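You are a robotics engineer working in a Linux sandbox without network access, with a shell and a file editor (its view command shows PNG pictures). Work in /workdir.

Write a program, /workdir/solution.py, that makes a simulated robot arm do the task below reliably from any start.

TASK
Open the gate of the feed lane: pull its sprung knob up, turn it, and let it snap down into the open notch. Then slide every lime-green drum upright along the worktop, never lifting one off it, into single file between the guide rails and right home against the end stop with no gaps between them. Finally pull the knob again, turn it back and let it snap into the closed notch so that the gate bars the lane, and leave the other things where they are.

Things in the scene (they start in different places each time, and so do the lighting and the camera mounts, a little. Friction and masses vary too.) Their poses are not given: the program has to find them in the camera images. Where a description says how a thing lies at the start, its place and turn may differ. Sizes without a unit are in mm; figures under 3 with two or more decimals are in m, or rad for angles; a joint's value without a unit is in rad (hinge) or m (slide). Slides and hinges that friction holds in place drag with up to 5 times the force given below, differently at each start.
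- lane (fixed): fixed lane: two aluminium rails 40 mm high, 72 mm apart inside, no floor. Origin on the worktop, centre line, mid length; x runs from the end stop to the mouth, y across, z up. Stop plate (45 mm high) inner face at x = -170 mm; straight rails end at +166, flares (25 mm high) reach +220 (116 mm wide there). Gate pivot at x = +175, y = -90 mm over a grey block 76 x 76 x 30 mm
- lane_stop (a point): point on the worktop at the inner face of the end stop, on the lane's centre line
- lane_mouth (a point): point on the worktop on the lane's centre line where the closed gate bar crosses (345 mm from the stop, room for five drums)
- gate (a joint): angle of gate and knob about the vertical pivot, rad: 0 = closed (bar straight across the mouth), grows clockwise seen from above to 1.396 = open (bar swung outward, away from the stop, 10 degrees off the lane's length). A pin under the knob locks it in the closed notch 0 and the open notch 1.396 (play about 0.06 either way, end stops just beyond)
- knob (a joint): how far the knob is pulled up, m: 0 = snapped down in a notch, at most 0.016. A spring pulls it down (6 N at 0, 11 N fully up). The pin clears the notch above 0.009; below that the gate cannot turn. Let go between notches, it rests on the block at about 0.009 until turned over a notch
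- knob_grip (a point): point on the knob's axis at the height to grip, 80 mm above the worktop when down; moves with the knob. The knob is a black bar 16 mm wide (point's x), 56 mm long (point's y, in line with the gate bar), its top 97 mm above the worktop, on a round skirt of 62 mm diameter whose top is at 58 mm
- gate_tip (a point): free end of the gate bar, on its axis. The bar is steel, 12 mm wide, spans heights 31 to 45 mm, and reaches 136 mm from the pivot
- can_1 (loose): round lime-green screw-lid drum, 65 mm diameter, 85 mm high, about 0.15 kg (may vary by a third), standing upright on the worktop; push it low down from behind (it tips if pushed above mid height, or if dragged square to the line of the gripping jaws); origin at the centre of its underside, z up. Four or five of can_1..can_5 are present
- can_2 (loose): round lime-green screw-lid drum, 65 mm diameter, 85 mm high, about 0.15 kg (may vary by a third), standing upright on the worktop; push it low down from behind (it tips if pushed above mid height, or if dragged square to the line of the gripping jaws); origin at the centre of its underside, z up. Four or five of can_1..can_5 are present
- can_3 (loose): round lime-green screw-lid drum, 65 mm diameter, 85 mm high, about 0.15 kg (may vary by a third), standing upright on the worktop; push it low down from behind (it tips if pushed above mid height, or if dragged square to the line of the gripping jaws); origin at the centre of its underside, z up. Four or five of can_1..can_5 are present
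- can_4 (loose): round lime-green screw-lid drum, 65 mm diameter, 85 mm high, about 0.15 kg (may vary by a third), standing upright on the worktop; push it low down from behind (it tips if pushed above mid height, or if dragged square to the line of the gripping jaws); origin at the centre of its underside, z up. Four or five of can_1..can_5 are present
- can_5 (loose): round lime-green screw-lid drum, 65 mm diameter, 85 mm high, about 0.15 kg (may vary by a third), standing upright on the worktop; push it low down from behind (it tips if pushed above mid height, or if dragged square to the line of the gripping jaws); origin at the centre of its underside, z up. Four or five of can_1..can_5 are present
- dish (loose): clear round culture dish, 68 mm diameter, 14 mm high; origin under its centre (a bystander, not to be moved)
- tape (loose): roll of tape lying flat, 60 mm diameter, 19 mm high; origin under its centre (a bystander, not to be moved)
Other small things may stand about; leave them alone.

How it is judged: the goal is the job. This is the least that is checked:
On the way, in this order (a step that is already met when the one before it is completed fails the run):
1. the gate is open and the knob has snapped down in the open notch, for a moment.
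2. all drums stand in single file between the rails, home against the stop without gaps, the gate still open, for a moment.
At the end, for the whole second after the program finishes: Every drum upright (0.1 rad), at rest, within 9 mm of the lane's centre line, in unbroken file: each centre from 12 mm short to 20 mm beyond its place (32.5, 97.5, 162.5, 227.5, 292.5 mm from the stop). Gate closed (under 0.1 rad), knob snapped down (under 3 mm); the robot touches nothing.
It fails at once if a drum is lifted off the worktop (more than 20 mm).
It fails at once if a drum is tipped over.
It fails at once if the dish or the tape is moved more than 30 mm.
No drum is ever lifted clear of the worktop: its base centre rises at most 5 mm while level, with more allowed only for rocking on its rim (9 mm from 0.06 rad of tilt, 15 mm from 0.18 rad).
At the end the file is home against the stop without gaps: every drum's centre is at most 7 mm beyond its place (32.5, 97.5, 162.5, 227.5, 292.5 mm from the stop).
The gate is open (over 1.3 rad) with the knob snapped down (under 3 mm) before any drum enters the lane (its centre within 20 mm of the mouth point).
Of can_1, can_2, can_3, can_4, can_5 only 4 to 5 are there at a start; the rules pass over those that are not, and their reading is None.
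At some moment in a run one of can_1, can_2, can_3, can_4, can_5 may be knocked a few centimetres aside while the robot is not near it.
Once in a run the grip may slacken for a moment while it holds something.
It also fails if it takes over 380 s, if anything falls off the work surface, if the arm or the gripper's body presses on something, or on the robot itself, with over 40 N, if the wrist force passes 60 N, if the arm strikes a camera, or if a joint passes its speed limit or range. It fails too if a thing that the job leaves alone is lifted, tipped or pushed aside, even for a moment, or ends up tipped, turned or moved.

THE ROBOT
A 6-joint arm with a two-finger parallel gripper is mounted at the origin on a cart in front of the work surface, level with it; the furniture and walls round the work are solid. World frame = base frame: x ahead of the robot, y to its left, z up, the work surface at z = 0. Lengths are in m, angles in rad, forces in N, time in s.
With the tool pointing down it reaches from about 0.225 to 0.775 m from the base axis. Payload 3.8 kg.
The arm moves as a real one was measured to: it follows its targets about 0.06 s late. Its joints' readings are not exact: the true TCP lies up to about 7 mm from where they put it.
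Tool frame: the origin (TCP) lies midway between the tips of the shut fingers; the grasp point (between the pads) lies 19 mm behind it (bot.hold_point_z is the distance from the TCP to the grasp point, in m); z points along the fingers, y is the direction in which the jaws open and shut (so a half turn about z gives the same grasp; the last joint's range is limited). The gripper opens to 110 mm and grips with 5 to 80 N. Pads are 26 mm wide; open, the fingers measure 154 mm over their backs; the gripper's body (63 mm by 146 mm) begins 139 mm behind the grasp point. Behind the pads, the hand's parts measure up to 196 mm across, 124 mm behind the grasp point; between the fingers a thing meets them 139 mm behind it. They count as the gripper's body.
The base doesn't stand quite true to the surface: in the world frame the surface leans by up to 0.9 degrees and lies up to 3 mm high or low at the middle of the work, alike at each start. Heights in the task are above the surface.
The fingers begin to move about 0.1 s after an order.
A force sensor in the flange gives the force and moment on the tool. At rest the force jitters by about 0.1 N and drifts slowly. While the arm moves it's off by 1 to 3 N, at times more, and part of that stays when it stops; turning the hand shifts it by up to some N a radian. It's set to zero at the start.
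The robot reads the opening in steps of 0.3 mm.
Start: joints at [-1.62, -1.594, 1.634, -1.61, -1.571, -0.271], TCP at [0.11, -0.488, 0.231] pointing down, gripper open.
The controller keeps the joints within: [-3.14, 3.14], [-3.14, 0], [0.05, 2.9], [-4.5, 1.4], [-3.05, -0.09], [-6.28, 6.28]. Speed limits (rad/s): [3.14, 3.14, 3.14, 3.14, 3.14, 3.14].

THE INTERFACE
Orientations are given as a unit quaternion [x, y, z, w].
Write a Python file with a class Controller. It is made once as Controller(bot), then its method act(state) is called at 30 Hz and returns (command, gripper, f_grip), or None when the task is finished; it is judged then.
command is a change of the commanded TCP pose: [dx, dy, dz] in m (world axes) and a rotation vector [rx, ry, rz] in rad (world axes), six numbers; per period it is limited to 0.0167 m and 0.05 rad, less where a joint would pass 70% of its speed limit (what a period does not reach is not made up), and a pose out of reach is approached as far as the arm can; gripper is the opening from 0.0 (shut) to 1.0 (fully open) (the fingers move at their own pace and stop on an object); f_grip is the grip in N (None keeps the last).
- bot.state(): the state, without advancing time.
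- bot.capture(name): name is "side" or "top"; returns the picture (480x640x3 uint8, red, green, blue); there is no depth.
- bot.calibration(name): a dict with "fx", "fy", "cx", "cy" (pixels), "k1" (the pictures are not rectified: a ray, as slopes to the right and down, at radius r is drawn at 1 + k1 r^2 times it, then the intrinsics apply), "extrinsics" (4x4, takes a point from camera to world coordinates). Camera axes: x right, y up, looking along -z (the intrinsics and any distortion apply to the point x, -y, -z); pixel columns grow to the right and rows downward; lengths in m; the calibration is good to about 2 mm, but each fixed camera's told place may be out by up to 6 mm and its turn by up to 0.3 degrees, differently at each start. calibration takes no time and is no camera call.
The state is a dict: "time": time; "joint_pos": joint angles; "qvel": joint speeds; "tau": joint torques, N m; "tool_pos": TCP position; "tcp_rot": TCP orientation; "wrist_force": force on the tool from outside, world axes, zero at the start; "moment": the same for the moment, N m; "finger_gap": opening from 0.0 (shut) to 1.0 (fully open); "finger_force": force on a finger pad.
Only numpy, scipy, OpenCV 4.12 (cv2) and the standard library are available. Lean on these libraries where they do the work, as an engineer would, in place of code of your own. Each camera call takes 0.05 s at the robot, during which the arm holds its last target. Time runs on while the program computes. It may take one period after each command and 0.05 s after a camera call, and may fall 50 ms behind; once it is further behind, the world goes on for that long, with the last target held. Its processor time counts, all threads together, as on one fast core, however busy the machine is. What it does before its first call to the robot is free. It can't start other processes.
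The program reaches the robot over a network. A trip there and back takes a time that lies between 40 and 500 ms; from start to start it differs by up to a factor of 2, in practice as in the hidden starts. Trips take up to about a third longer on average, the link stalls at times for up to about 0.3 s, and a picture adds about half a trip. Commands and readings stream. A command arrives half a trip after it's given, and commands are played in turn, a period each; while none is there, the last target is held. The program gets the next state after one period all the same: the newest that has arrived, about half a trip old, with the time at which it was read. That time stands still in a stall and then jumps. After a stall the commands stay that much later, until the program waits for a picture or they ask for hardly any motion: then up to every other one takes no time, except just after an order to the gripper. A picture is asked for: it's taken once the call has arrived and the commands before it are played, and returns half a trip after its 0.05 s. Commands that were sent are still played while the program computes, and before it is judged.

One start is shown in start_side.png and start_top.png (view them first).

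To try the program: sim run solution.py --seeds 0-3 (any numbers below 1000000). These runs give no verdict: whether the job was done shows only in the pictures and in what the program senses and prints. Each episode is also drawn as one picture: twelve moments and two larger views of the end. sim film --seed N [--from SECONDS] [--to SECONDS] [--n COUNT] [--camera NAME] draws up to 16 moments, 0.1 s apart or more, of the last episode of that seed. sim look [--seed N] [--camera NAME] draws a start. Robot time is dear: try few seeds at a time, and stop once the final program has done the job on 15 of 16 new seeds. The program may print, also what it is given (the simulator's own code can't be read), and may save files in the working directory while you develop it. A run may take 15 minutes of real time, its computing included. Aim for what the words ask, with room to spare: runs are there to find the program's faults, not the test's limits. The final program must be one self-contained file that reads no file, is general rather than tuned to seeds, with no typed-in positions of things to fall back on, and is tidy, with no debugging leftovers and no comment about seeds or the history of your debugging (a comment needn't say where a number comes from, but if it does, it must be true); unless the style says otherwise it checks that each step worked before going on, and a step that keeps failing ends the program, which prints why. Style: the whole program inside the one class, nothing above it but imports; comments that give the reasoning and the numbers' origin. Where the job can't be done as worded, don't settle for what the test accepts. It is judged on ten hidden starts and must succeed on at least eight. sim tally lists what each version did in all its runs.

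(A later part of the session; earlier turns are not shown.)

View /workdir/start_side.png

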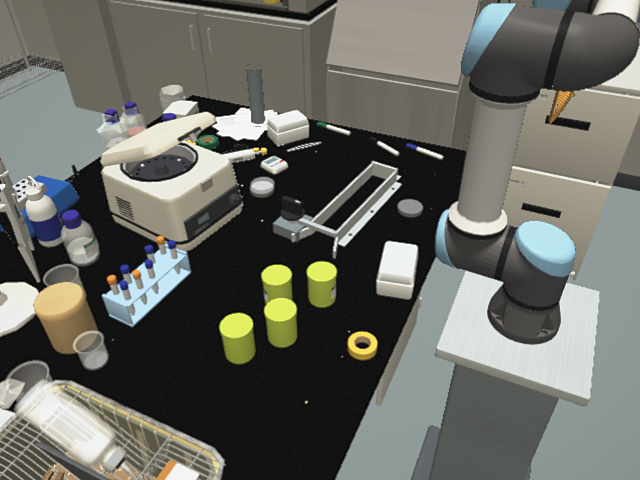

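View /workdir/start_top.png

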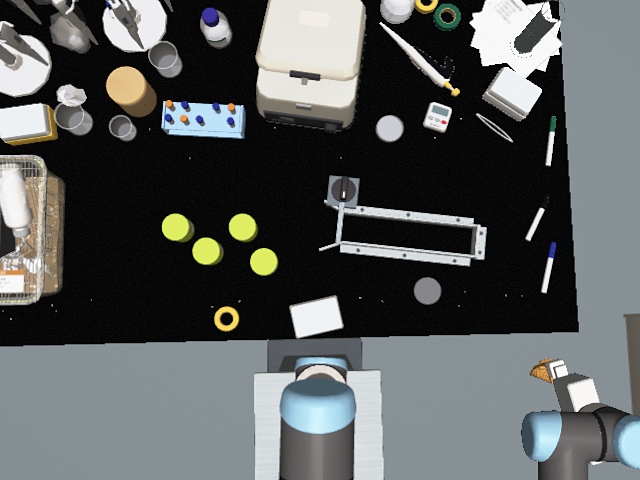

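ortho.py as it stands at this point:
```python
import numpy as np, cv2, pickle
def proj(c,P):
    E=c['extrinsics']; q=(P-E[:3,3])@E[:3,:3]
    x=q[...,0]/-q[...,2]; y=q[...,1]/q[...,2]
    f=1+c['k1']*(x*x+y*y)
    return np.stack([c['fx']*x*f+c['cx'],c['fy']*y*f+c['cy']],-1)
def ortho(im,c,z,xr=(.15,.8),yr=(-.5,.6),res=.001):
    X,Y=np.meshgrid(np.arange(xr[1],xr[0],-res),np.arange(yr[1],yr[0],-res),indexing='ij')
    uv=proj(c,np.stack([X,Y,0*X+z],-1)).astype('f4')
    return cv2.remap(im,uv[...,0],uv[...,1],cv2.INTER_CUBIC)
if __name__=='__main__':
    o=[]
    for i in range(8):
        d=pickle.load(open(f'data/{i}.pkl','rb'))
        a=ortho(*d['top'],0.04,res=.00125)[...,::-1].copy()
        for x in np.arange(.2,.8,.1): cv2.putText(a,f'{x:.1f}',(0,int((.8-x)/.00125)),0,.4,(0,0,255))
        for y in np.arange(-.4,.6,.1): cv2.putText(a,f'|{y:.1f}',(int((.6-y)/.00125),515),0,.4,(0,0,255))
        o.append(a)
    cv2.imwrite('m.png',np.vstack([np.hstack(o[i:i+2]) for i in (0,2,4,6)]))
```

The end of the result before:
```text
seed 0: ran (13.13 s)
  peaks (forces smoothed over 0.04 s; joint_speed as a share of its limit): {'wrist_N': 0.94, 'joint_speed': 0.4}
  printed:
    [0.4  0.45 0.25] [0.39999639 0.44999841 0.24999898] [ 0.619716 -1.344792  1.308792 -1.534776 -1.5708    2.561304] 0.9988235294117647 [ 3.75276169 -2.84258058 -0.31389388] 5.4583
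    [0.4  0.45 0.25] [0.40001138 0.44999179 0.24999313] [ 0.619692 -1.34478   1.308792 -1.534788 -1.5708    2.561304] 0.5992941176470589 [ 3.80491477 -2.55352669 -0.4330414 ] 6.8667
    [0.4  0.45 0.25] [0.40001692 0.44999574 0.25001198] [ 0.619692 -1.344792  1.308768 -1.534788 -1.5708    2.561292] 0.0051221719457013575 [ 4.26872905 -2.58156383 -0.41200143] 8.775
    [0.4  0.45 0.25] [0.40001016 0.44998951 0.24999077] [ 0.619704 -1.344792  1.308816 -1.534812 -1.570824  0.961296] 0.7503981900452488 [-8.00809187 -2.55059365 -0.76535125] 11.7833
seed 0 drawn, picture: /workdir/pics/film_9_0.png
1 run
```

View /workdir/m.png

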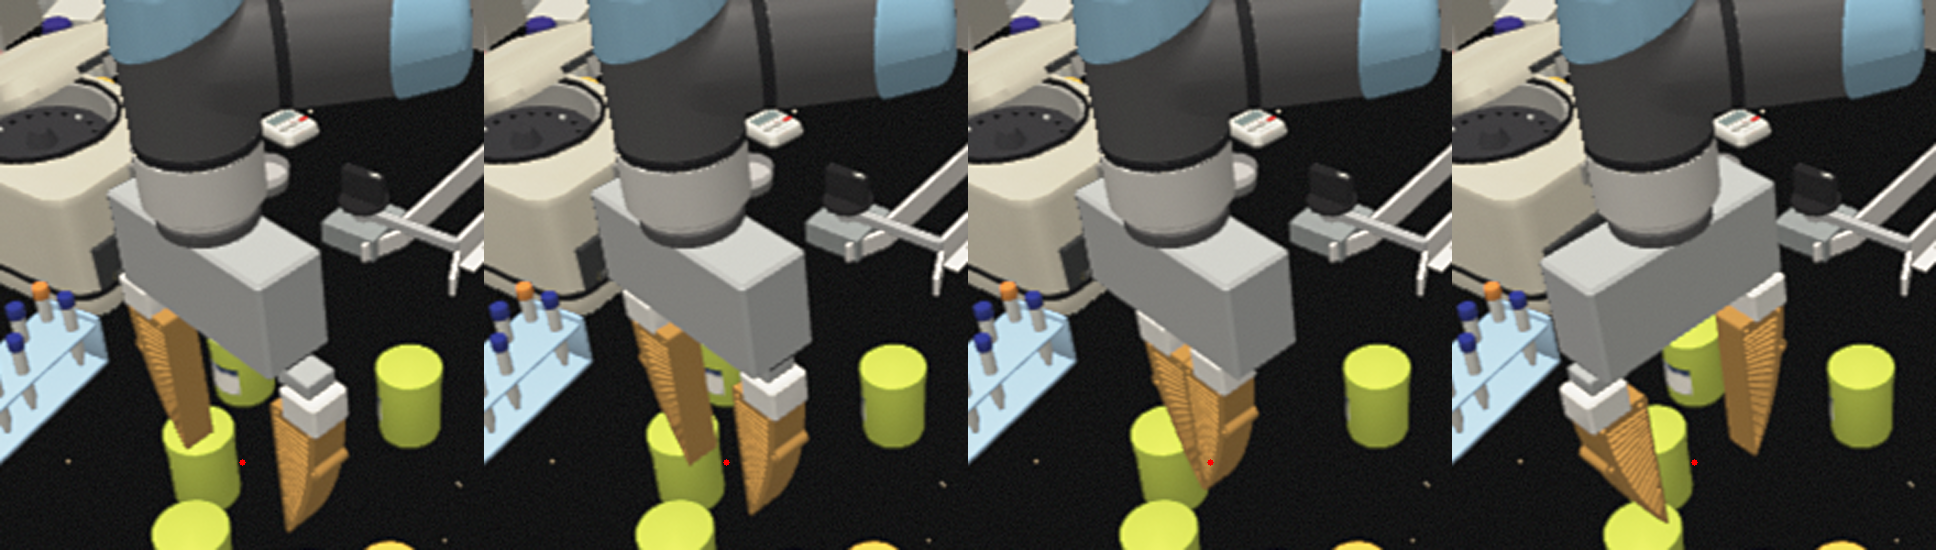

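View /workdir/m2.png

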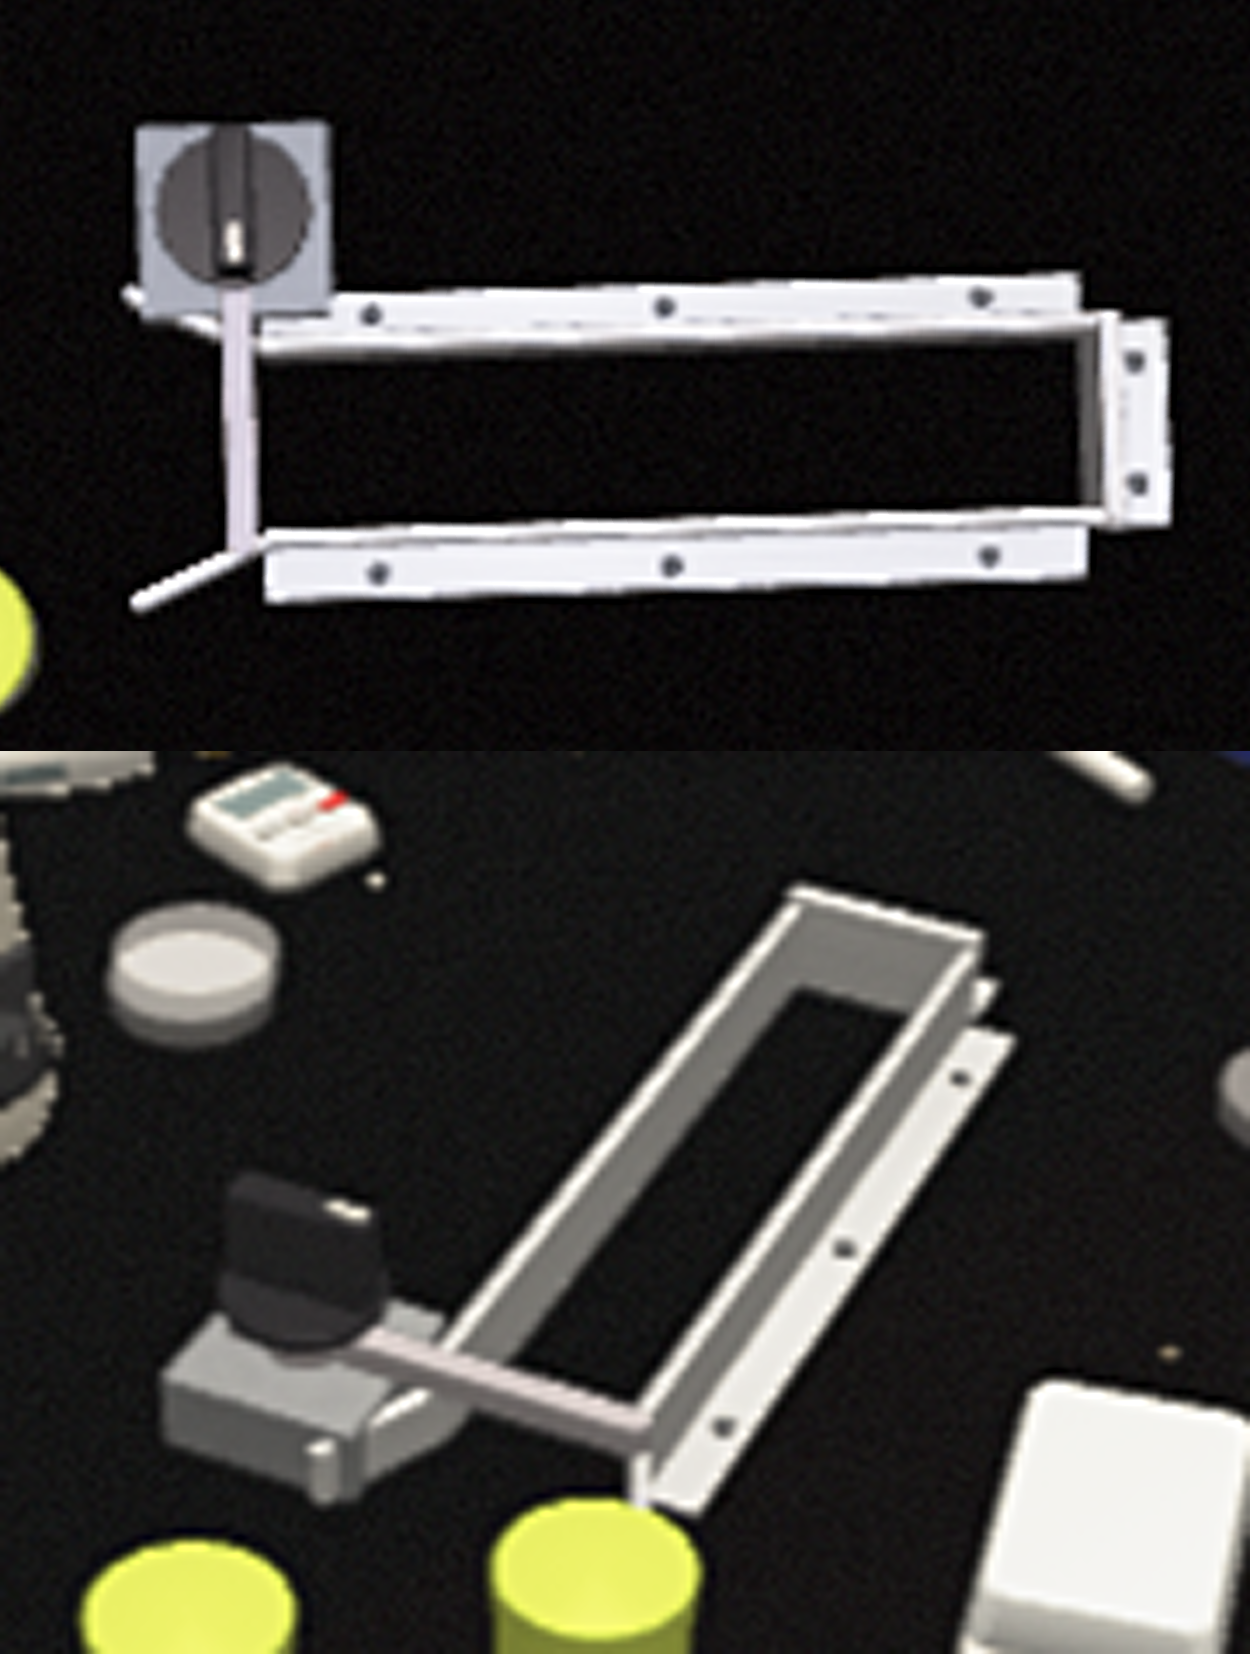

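```bash
cd /workdir; cat > base.py <<'E'
import cv2
import numpy as np
from scipy import ndimage
from scipy.spatial.transform import Rotation


class Base:
    DT = 1 / 30
    R_DRUM, H_DRUM = 0.0325, 0.085
    STOP, RAIL_END, MOUTH = -0.170, 0.166, 0.175
    HALF_LANE, H_RAIL = 0.036, 0.040
    PIVOT = np.array([0.175, -0.090])
    BAR, OPEN = 0.136, 1.396
    MAP_LO, MAP_HI = np.array([0.15, -0.65]), np.array([0.85, 0.70])

    @staticmethod
    def unit(a):
        return np.stack([np.cos(a), np.sin(a)], -1)

    def from_lane(self, p):
        c, s = self.unit(self.lane_yaw)
        return self.lane_xy + np.asarray(p) @ np.array([[c, s], [-s, c]])

    def to_lane(self, p):
        c, s = self.unit(self.lane_yaw)
        return (np.asarray(p) - self.lane_xy) @ np.array([[c, -s], [s, c]])

    def pixels(self, camera, xy, z):
        cal = self.cal[camera]
        pose = np.asarray(cal["extrinsics"])
        points = np.concatenate([xy, np.full(xy.shape[:-1] + (1,), z)], -1)
        q = (points - pose[:3, 3]) @ pose[:3, :3]
        slope = q[..., :2] / q[..., 2:] * [-1, 1]
        slope *= 1 + cal["k1"] * (slope ** 2).sum(-1, keepdims=True)
        return (slope * [cal["fx"], cal["fy"]] + [cal["cx"], cal["cy"]]).astype(np.float32)

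    def sample(self, image, xy, z):
        return cv2.remap(image, self.pixels("top", xy, z), None, cv2.INTER_LINEAR)

    @staticmethod
    def grid(lo, hi, step):
        axes = [np.arange(a, b + step / 2, step) for a, b in zip(lo, hi)]
        return np.stack(np.meshgrid(*axes, indexing="ij"), -1)

    def find_lane(self, image):
        white = image.min(2).astype(np.float32)
        step = 0.004
        plan = self.sample(white, self.grid(self.MAP_LO, self.MAP_HI, step), self.H_RAIL)
        plan = np.pad(np.clip(plan, 50, 150) - 50, 30)
        cells = self.grid([-0.24] * 2, [0.24] * 2, step)
        best = (-np.inf,)
        self.lane_xy = np.zeros(2)
        for self.lane_yaw in np.radians(np.arange(0, 360, 3)):
            x, y = np.moveaxis(self.to_lane(cells), -1, 0)
            along = (x > self.STOP) & (x < self.RAIL_END)
            metal = along & (abs(abs(y) - 0.046) < 0.010)
            metal |= (abs(x - self.STOP + 0.010) < 0.010) & (abs(y) < 0.04)
            metal |= abs(np.maximum(abs(x - self.PIVOT[0]), abs(y - self.PIVOT[1])) - 0.034) < 0.004
            bare = along & ((abs(y) < 0.028) | ((abs(abs(y) - 0.080) < 0.008) & (x < 0.12)))
            template = metal / metal.sum() - bare / bare.sum()
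            _, score, _, (j, i) = cv2.minMaxLoc(cv2.matchTemplate(plan, template.astype(np.float32), cv2.TM_CCORR))
            if score > best[0]:
                best = score, self.lane_yaw, self.MAP_LO + (np.array([i, j]) - 30) * step + 0.24
        score, self.lane_yaw, self.lane_xy = best
        fine = 0.0005
        def edge(points, z):
            profile = self.sample(white, self.from_lane(points), z)
            level = 0.7 * np.median(profile.max(1))
            return (profile > level).argmax(1) * fine
        for _ in range(2):
            rays = self.grid([-0.14, 0.018], [0.13, 0.055], fine)[::10]
            left, right = edge(rays, self.H_RAIL), edge(rays * [1, -1], self.H_RAIL)
            turn, across = np.polyfit(rays[:, 0, 0], (left - right) / 2, 1)
            rays = self.grid([self.STOP - 0.02, -0.02], [self.STOP + 0.02, 0.02], fine)[::-1].swapaxes(0, 1)
            ahead = 0.02 - np.median(edge(rays, 0.045))
            self.lane_xy = self.from_lane([ahead, across])
            self.lane_yaw += turn
        return score, 0.036 + np.median(left + right)

    def gate_angle(self, image):
        angles = np.arange(-0.15, 1.55, 0.01)
        radii = np.arange(0.060, 0.128, 0.002)
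        points = self.PIVOT + radii[:, None] * self.unit(np.pi / 2 - angles)[:, None]
        white = image.min(2).astype(np.float32)
        along = np.percentile(self.sample(white, self.from_lane(points), 0.045), 25, axis=1)
        bar = along > 0.75 * along.max()
        return angles[bar].mean(), along.max()

    @staticmethod
    def lime(image):
        return cv2.inRange(cv2.cvtColor(image, cv2.COLOR_RGB2HSV), (28, 90, 50), (45, 255, 255)) > 0

    def find_drums(self, image):
        green = image[..., 1] * self.lime(image).astype(np.float32)
        lid = np.clip((green / np.percentile(green[green > 0], 75) - 0.6) / 0.3, 0, 1).astype(np.float32)
        step = 0.001
        cells = self.grid(self.MAP_LO, self.MAP_HI, step)
        radius = np.linalg.norm(self.grid([-0.04] * 2, [0.04] * 2, step), axis=-1)
        disc = radius < self.R_DRUM
        cover = cv2.filter2D(self.sample(lid, cells, self.H_DRUM), -1, (disc / disc.sum()).astype(np.float32))
        labels, count = ndimage.label(cover > 0.8)
        peaks = ndimage.center_of_mass(np.maximum(cover - 0.8, 0), labels, range(1, count + 1))
        self.cv = ndimage.maximum(cover, labels, range(1, count + 1))
        return self.MAP_LO + np.reshape(peaks, (-1, 2)) * step
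E
cat > t1.py <<'E'
from base import *
import pickle,time
np.set_printoptions(precision=4,suppress=True)
o=[]
for i in range(8):
    d=pickle.load(open(f'data/{i}.pkl','rb')); b=Base(); b.cal={n:d[n][1] for n in ('top','side')}
    t=time.process_time(); r=b.find_lane(d['top'][0]); t1=time.process_time(); D=b.find_drums(d['top'][0])
    print(i,r,b.lane_xy,b.lane_yaw,b.gate_angle(d['top'][0]),t1-t,time.process_time()-t1,b.cv); print(np.linalg.norm(b.to_lane(D)-b.PIVOT,axis=1), b.to_lane(D).ravel())
    print(np.sort(np.linalg.norm(D[:,None]-D,axis=-1),1)[:,1])
    im=cv2.resize(d['top'][0][130:340,120:520,::-1],None,fx=2.4,fy=2.4,interpolation=cv2.INTER_CUBIC)
    def pl(P,z):
        cv2.polylines(im,[np.int32(((b.pixels('top',P,z)-[120,130]+.5)*2.4-.5)*16)],True,(0,0,255),1,cv2.LINE_AA,4)
    c=b.unit(np.linspace(0,6.28,30))
    pl(b.from_lane([[-.17,-.036],[.166,-.036],[.166,.036],[-.17,.036]]),.04); pl(b.from_lane(b.PIVOT+c*.031),.058)
    for p in D: pl(p+c*.0325,.085)
    o.append(im)
cv2.imwrite('m.png',np.vstack([np.hstack(o[i:i+2]) for i in (0,2,4,6)]))
E
python3 t1.py
```

View /workdir/m.png

```text
0 (92.28923034667969, np.float64(0.07250000000000001)) [ 0.4772 -0.3004] 1.4011697965685095 (np.float64(-0.01999999999999988), np.float32(220.13867)) 0.2374470580000001 0.38580633899999994 [0.9615 0.9595 0.9615 0.961  0.964 ]
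[0.5968 0.3367 0.5529 0.4412 0.2961] [ 0.6908  0.2102  0.4231  0.1376  0.6971  0.092   0.6026  0.019   0.4675
 -0.0436]
[0.1184 0.1865 0.1184 0.1195 0.1489]
1 (93.44647216796875, np.float64(0.07250000000000001)) [ 0.5537 -0.089 ] 1.7213066954051222 (np.float64(-0.00999999999999987), np.float32(194.58691)) 0.23163123000000008 0.27360757300000005 [0.9682 0.9695 0.9727 0.9694 0.9718]
[0.3018 0.2523 0.3084 0.3352 0.1979] [ 0.3535  0.1534  0.3762  0.0622  0.4648  0.0156  0.5093 -0.0659  0.3697
 -0.0544]
[0.094  0.094  0.0928 0.0928 0.1168]
2 (91.09223937988281, np.float64(0.07300000000000001)) [ 0.5958 -0.1458] 1.4279266508253636 (np.float64(-0.014999999999999875), np.float32(219.25854)) 0.22702284500000003 0.2700213680000001 [0.9685 0.9704 0.9666 0.9625 0.9681]
[0.3861 0.5081 0.404  0.2093 0.2171] [0.3757 0.2399 0.562  0.2394 0.488  0.1654 0.2779 0.0923 0.3534 0.0337]
[0.1348 0.1046 0.1046 0.0956 0.0956]
3 (92.41587829589844, np.float64(0.073)) [ 0.5085 -0.1705] 1.5993172503158202 (np.float64(-0.004999999999999866), np.float32(210.40186)) 0.21663044799999964 0.2900429390000001 [0.9638 0.961  0.9611 0.9615 0.9623]
[0.4949 0.2024 0.4195 0.2006 0.2335] [ 0.6148  0.137   0.2901  0.0766  0.5706  0.0496  0.3661 -0.0289  0.4066
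 -0.1197]
[0.0979 0.13   0.0979 0.0994 0.0994]
4 (93.34171295166016, np.float64(0.07200000000000001)) [ 0.5002 -0.2333] 1.4224648903636032 (np.float64(-0.024999999999999887), np.float32(190.39795)) 0.23704101200000016 0.2718784529999998 [0.9691 0.9677 0.968  0.9643 0.9641]
[0.5536 0.4857 0.3728 0.2569 0.188 ] [ 0.6367  0.2155  0.6181  0.1091  0.5233  0.0429  0.4303 -0.0613  0.3608
 -0.1188]
[0.108  0.108  0.1156 0.0902 0.0902]
5 (87.74827575683594, np.float64(0.07250000000000001)) [ 0.5256 -0.1709] 1.4934250565237217 (np.float64(-0.01999999999999988), np.float32(188.52588)) 0.2322596459999997 0.3581036420000001 [0.971  0.9717 0.9646 0.9682 0.9694]
[0.2912 0.3273 0.1697 0.2468 0.1347] [ 0.3501  0.1427  0.4523  0.084   0.2834  0.0405  0.4113 -0.0186  0.3069
 -0.0628]
[0.1178 0.1104 0.1059 0.1104 0.1059]
6 (92.14544677734375, np.float64(0.07250000000000001)) [ 0.5445 -0.1931] 1.5300922933909107 (np.float64(-0.00999999999999987), np.float32(201.0835)) 0.23496135599999945 0.2736691800000006 [0.9678 0.9706 0.9657 0.9634]
[0.2456 0.3475 0.4307 0.2431] [0.2699 0.1365 0.4795 0.0774 0.5831 0.0476 0.3984 0.0058]
[0.1833 0.1078 0.1078 0.1081]
7 (93.05265808105469, np.float64(0.07250000000000001)) [ 0.5305 -0.2106] 1.4800592556579208 (np.float64(-0.014999999999999875), np.float32(184.58643)) 0.23368213999999998 0.29072332800000034 [0.9684 0.9705 0.9722 0.9685]
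[0.2799 0.4328 0.3636 0.2091] [ 0.3817  0.0988  0.5609  0.106   0.5267  0.0023  0.3729 -0.0225]
[0.1216 0.1092 0.1092 0.1216]
```

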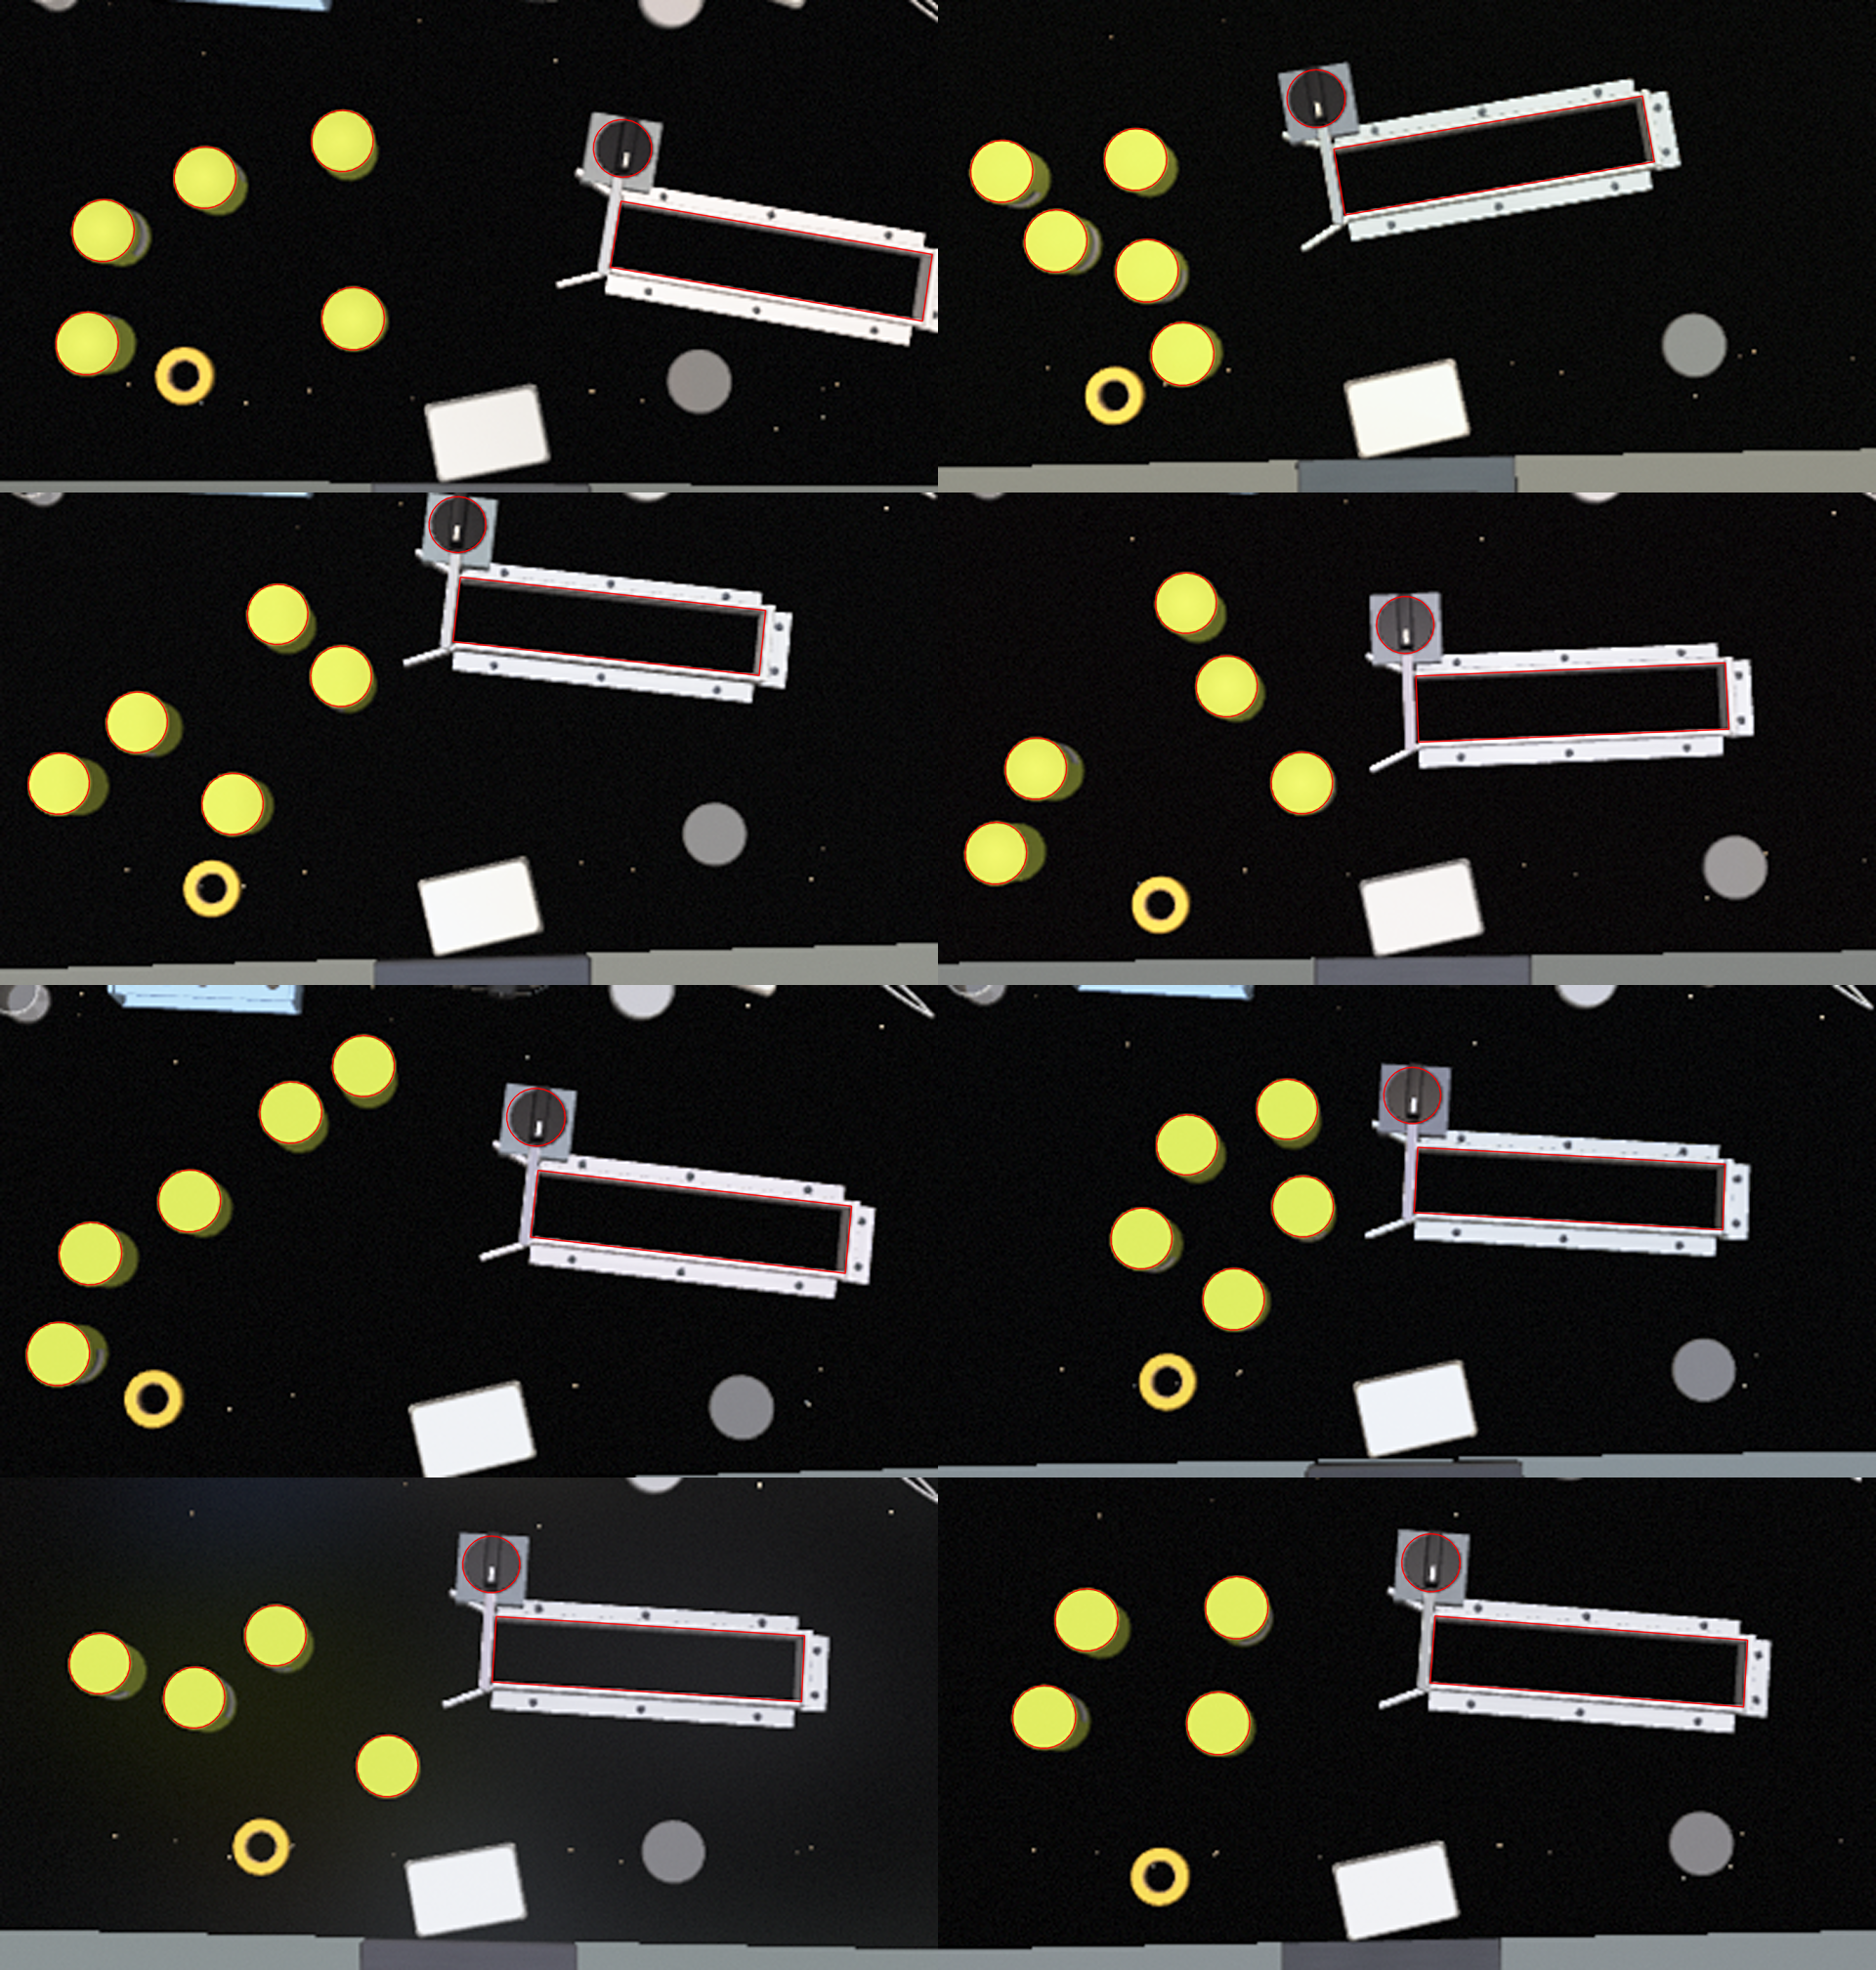

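```bash
cd /workdir; cat > motion.txt <<'E'

    def __init__(self, bot):
        self.bot = bot
        self.cal = {n: bot.calibration(n) for n in ("top", "side")}
        self.state = bot.state()
        self.pos = np.array(self.state["tool_pos"], float)
        self.rot = Rotation.from_quat(self.state["tcp_rot"])
        y = self.rot.apply([0, 1, 0]); self.jaw = np.arctan2(y[1], y[0]); self.tilt=0.
        self.gap, self.grip = 0.11, 5.0
        self.script = self.run(); self.log=[]; self.tag=''
    def act(self, state):
        self.state = state
        self.log.append((self.tag,np.r_[state['time'],self.pos,state['tool_pos'],state['wrist_force'],state['moment'],state['finger_gap']*.11,state['finger_force'],self.jaw]))
        r=next(self.script, None)
        if r is None:
            import pickle; pickle.dump(self.log,open('/workdir/data/log_%.3f.pkl'%self.lane_xy[0],'wb'))
        return r
    def step(self, pos=None, jaw=None):
        pos = self.pos if pos is None else np.array(pos, float)
        self.jaw = self.jaw if jaw is None else jaw
        rot = Rotation.from_euler("xz", [np.pi, self.jaw + np.pi / 2])
        command = np.r_[pos - self.pos, (rot * self.rot.inv()).as_rotvec()]
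        self.pos, self.rot = pos, rot
        return command, self.gap / 0.11, self.grip
    def move(self, goal, jaw=None, speed=0.3, spin=1.2):
        p0, j0 = self.pos, self.jaw
        jaw = j0 if jaw is None else jaw
        d=np.linalg.norm(goal - p0)
        T = max(1.57 * d / speed, 1.57 * abs(jaw - j0) / spin, np.sqrt(5*d/1.0), 0.15)
        n = int(np.ceil(T / self.DT))
        for u in 0.5 - 0.5 * np.cos(np.arange(1, n + 1) * np.pi / n):
            yield self.step(p0 + u * (goal - p0), j0 + u * (jaw - j0))
    def wait(self, T):
        for _ in range(int(T*30)): yield self.step()
    def force(self):
        F=[]
        for _ in range(5):
            yield self.step(); F.append(self.state['wrist_force'])
        return np.mean(F,0)
    def at(self,p,z): return np.r_[self.from_lane(p)+self.shift,z+self.z0]
    def rep(self,s):
        st=self.state
        print('%5.1f'%st['time'],s,'err',np.round((st['tool_pos']-self.pos)*1e3,2),'F',np.round(np.r_[self.to_lane(self.lane_xy+(st['wrist_force']-self.F0)[:2]),(st['wrist_force']-self.F0)[2]],1),'gap %.1f ff %.1f'%(st['finger_gap']*110,st['finger_force']))
E
cat > e1.txt <<'E'

class Controller(Base):
    def run(s):
        s.shift=np.zeros(2); s.z0=0
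        s.find_lane(s.bot.capture('top')); a=s.lane_yaw
        s.gap=0
        yield from s.move(s.at([.1,.12],.14),a-np.pi/2)
        yield from s.move(s.at([.1,.12],.016)); yield from s.wait(1)
        s.F0=yield from s.force(); s.tag='z'
        while s.state['wrist_force'][2]-s.F0[2]<5 and s.pos[2]>-.015:
            yield s.step([*s.pos[:2],max(s.pos[2]-.0002,min(s.pos[2],s.state['tool_pos'][2]-.001))])
        s.rep('hit %.4f'%s.pos[2]); yield from s.wait(1); s.rep('rest')
        for k in range(8):
            yield s.step(s.pos+[0,0,.0003]); yield from s.wait(.7); s.rep('z %.4f'%s.pos[2])
            if s.state['wrist_force'][2]-s.F0[2]<1: break
        s.z0=s.pos[2]; s.tag='rail'
        yield from s.move(s.at([.1,.12],.07)); s.gap=.06
        yield from s.move(s.at([.1,.0385],.07))
        yield from s.move(s.at([.1,.0385],.02)); yield from s.wait(1)
        s.F0=yield from s.force(); s.gap=0
        yield from s.wait(2); s.rep('rail')
        for k in range(3):
            e=(s.state['finger_gap']*.11-.005)/2; u=s.unit(a+np.pi/2); e*=np.sign(u@(s.state['wrist_force']-s.F0)[:2])
            s.shift+=u*e; yield from s.move(s.at([.1,.0385],.02),speed=.02); yield from s.wait(1); s.rep('rail %.1f'%(e*1e3))
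        s.gap=.03; yield from s.wait(1); yield from s.move(s.at([.1,.0385],.06)); s.gap=0
        yield from s.move(s.at([.1,0],.06)); s.tag='in'
        for z in (.034,.02,.005):
            yield from s.move(s.at([.1,0],z),speed=.05); yield from s.wait(.5); s.rep('in')
            s.gap=.08; yield from s.wait(1.8); s.rep('inside z=%.3f'%z); s.gap=0; yield from s.wait(1)
        yield from s.move(s.at([.1,0],.125)); s.gap=.06; s.tag='knob'
        yield from s.move(s.at(s.PIVOT,.125),a)
        yield from s.move(s.at(s.PIVOT,.064),speed=.1); yield from s.wait(1)
        s.F0=yield from s.force(); s.gap=0
        yield from s.wait(2); s.rep('knob')
        for k in range(3):
            e=(s.state['finger_gap']*.11-.016)/2; u=s.unit(a); e*=np.sign(u@(s.state['wrist_force']-s.F0)[:2])
            s.shift+=u*e; yield from s.move(s.at(s.PIVOT,.064),speed=.02); yield from s.wait(1); s.rep('knob %.1f'%(e*1e3))
        print(s.shift,s.z0)
        s.grip=20; yield from s.wait(1); s.rep('firm')
        for z in (.002,.006,.010,.013):
            yield from s.move(s.at(s.PIVOT,.064+z),speed=.02); yield from s.wait(.7); s.rep('pull %.3f'%z)
        for g in (.1,.4,.7,1.05,1.396):
            yield from s.move(s.pos,a-g,spin=.6); yield from s.wait(.6); s.rep('turn %.2f M %.2f'%(g,s.state['moment'][2]))
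        s.gap=.05; yield from s.wait(1.5); s.rep('open')
        yield from s.move(s.pos+[0,0,.08]); yield from s.move(np.array([.2,-.45,.2])); yield from s.wait(.5)
        print(s.gate_angle(s.bot.capture('top')))
E
cat base.py motion.txt e1.txt > exp.py; sim run exp.py --seeds 0-1
```

```text
seed 0: ran (63.87 s, 0.11 s of it while the program computed)
  peaks (forces smoothed over 0.04 s; joint_speed as a share of its limit): {'wrist_N': 16.32, 'joint_speed': 0.33}
  printed:
      7.9 hit -0.0016 err [ 0.1  -0.09  0.88] F [1.8 0.1 6.4] gap 0.6 ff 3.3
      8.9 rest err [ 0.23 -0.21  0.48] F [ 3.   3.1 14.3] gap 0.6 ff 7.1
      9.7 z -0.0013 err [ 0.18 -0.16  0.36] F [ 2.1  1.9 10.6] gap 0.6 ff 5.3
     10.4 z -0.0010 err [ 0.14 -0.13  0.26] F [1.5 0.5 7.5] gap 0.6 ff 3.6
     11.1 z -0.0007 err [ 0.09 -0.08  0.15] F [ 0.6 -0.8  4.4] gap 0.6 ff 2.0
     11.9 z -0.0004 err [ 0.05 -0.04  0.07] F [ 0.2 -0.9  1.9] gap 0.6 ff 0.7
     12.6 z -0.0001 err [-0.01 -0.01 -0.  ] F [ 0.2 -1.7  0.2] gap 0.6 ff 0.0
     17.5 rail err [ 0.52 -0.07  0.13] F [-0.  -5.5 -3.4] gap 5.6 ff 5.0
     18.7 rail -0.3 err [ 0.31 -0.04  0.09] F [ 0.3 -3.1 -1.5] gap 5.6 ff 5.0
     19.9 rail -0.3 err [ 0.09 -0.01  0.05] F [ 0.1 -0.8  0.4] gap 5.6 ff 5.0
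     21.0 rail -0.3 err [-0.13  0.03  0.  ] F [0.7 1.7 2.1] gap 5.6 ff 5.0
     24.3 in err [-0.  0. -0.] F [ 0.3 -0.4 -0.4] gap 0.6 ff 0.0
     26.1 inside z=0.034 err [ 0.2  -0.06  0.18] F [ 0.4 -0.8  1.7] gap 63.7 ff 4.8
     28.1 in err [0.01 0.   0.  ] F [-0.2  0.4  0.2] gap 0.6 ff 0.0
     29.9 inside z=0.020 err [ 0.22 -0.07  0.17] F [ 0.4 -0.8  1.2] gap 48.2 ff 4.7
     31.9 in err [ 0.01 -0.    0.01] F [0.3 0.1 0.5] gap 0.6 ff 0.0
     33.7 inside z=0.005 err [ 0.3  -0.1   0.19] F [ 0.4 -2.   1.4] gap 34.4 ff 4.7
     41.7 knob err [-0.24 -1.51  0.07] F [-9.5 -0.5 -2.2] gap 25.4 ff 5.0
     43.1 knob -4.7 err [-0.21 -1.51  0.07] F [-10.2  -1.3  -2.5] gap 16.3 ff 5.0
     44.2 knob -0.2 err [-0.21 -1.52  0.07] F [-10.1  -1.2  -2.5] gap 16.1 ff 5.0
     45.4 knob -0.0 err [-0.2  -1.5   0.07] F [-10.2  -1.1  -2.4] gap 16.1 ff 5.0
    [ 0.00011475 -0.0049669 ] -5.044097721072858e-05
     46.4 firm err [-0.23 -1.57  0.07] F [-10.6  -1.2  -2.6] gap 14.9 ff 20.0
     47.3 pull 0.002 err [-0.32 -1.56 -0.3 ] F [-11.4  -3.3  -7.6] gap 14.9 ff 20.0
     48.3 pull 0.006 err [-0.37 -1.58 -0.4 ] F [-12.   -3.2  -8.3] gap 14.9 ff 20.0
     49.3 pull 0.010 err [-0.39 -1.58 -0.48] F [-11.2  -4.1  -9.6] gap 14.9 ff 20.0
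     50.3 pull 0.013 err [-0.43 -1.59 -0.56] F [-12.   -4.4 -10.5] gap 14.9 ff 20.0
     51.2 turn 0.10 M 0.08 err [-0.44 -1.58 -0.57] F [-11.9  -4.5 -10.9] gap 14.9 ff 20.0
     52.6 turn 0.40 M 0.10 err [-0.4  -1.54 -0.56] F [ -9.7  -5.7 -11.8] gap 14.9 ff 20.0
     54.0 turn 0.70 M 0.12 err [-0.4  -1.51 -0.56] F [ -7.4  -8.2 -10.6] gap 14.9 ff 20.0
     55.5 turn 1.05 M 0.13 err [-0.36 -1.48 -0.57] F [ -6.2 -11.4 -11.4] gap 14.9 ff 20.0
     57.0 turn 1.40 M 0.14 err [-0.32 -1.47 -0.55] F [ -6.4 -14.8 -10.1] gap 14.9 ff 20.0
     58.5 open err [ 0. -0.  0.] F [  4.9 -10.2   0.3] gap 49.9 ff 0.0
    (np.float64(1.3700000000000014), np.float32(226.10693))
seed 1: ran (66.88 s, 0.07 s of it while the program computed)
  peaks (forces smoothed over 0.04 s; joint_speed as a share of its limit): {'wrist_N': 16.23, 'joint_speed': 0.34}
  printed:
      9.1 hit 0.0009 err [ 0.11 -0.04  0.91] F [0.3 1.1 6.5] gap 0.6 ff 2.8
     10.1 rest err [ 0.27 -0.08  0.46] F [ 2.   4.2 14.9] gap 0.6 ff 6.9
     10.8 z 0.0012 err [ 0.21 -0.07  0.35] F [ 1.1  2.6 11. ] gap 0.6 ff 5.1
     11.6 z 0.0015 err [ 0.17 -0.05  0.24] F [0.5 1.2 7.4] gap 0.6 ff 3.4
     12.3 z 0.0018 err [ 0.11 -0.03  0.14] F [-0.1  0.4  4.3] gap 0.6 ff 1.8
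     13.0 z 0.0021 err [ 0.06 -0.02  0.06] F [-0.3 -0.3  2.1] gap 0.6 ff 0.6
     13.8 z 0.0024 err [0. 0. 0.] F [-0.2 -0.8  0.8] gap 0.6 ff 0.0
     18.7 rail err [0.94 0.18 0.24] F [  0.5 -10.1  -5.5] gap 15.8 ff 5.0
     20.1 rail -5.4 err [0.71 0.2  0.19] F [-0.3 -8.1 -4.4] gap 5.6 ff 5.0
     21.3 rail -0.3 err [0.5  0.17 0.15] F [-0.5 -5.9 -2.4] gap 5.6 ff 5.0
     22.5 rail -0.3 err [0.28 0.14 0.11] F [-0.2 -3.7 -0.6] gap 5.6 ff 5.0
     25.7 in err [-0.  0. -0.] F [-0.4 -0.8  0.3] gap 0.6 ff 0.0
     27.5 inside z=0.034 err [0.54 0.03 0.35] F [-0.  -4.6  1.5] gap 63.4 ff 4.7
     29.5 in err [-0.  0.  0.] F [-0.1 -1.   0.3] gap 0.6 ff 0.0
     31.3 inside z=0.020 err [0.58 0.04 0.35] F [ 0.2 -4.3  1.4] gap 47.9 ff 4.7
     33.3 in err [-0.01  0.01  0.  ] F [-0.6 -0.3  0.4] gap 0.6 ff 0.0
     35.1 inside z=0.005 err [0.67 0.06 0.37] F [-0.2 -5.   0.9] gap 34.1 ff 4.7
     43.1 knob err [ 0.26 -1.54  0.02] F [-9.6 -0.6 -1.9] gap 38.3 ff 5.0
     45.0 knob -11.2 err [ 0.34 -1.53  0.05] F [-10.1  -1.7  -2.3] gap 16.3 ff 5.0
     46.2 knob -0.2 err [ 0.34 -1.52  0.05] F [-10.1  -1.7  -2.2] gap 16.1 ff 5.0
     47.3 knob -0.0 err [ 0.34 -1.51  0.05] F [-10.2  -2.1  -2.4] gap 16.1 ff 5.0
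    [ 0.00765717 -0.01032438] 0.0023553343262048753
     48.4 firm err [ 0.34 -1.59  0.04] F [-11.   -2.1  -2.6] gap 14.9 ff 20.0
     49.2 pull 0.002 err [ 0.24 -1.61 -0.36] F [-11.2  -3.6  -7.8] gap 14.9 ff 20.0
     50.2 pull 0.006 err [ 0.2  -1.64 -0.45] F [-12.4  -4.1  -8.8] gap 14.9 ff 20.0
     51.3 pull 0.010 err [ 0.16 -1.68 -0.56] F [-12.4  -4.6  -9.9] gap 14.9 ff 20.0
     52.2 pull 0.013 err [ 0.13 -1.71 -0.64] F [-12.1  -4.6 -11.1] gap 14.9 ff 20.0
     53.1 turn 0.10 M 0.07 err [ 0.12 -1.67 -0.64] F [-12.3  -4.3 -11.4] gap 14.9 ff 20.1
     54.5 turn 0.40 M 0.09 err [ 0.12 -1.55 -0.64] F [-13.3  -5.  -11.4] gap 14.9 ff 20.1
     55.9 turn 0.70 M 0.12 err [ 0.16 -1.44 -0.63] F [-14.4  -5.7 -11.7] gap 14.9 ff 20.1
     57.4 turn 1.05 M 0.16 err [ 0.23 -1.35 -0.62] F [-15.4  -5.2 -11.8] gap 14.9 ff 20.1
     59.0 turn 1.40 M 0.18 err [ 0.34 -1.29 -0.55] F [-17.1  -4.7 -11.9] gap 14.9 ff 20.1
     60.5 open err [-0.01  0.01  0.01] F [-7.7  1.3 -1.2] gap 49.9 ff 0.0
    (np.float64(1.3650000000000015), np.float32(192.30396))
seed 0 drawn, picture: /workdir/pics/film_11_0.png
seed 1 drawn, picture: /workdir/pics/film_11_1.png
2 run
```

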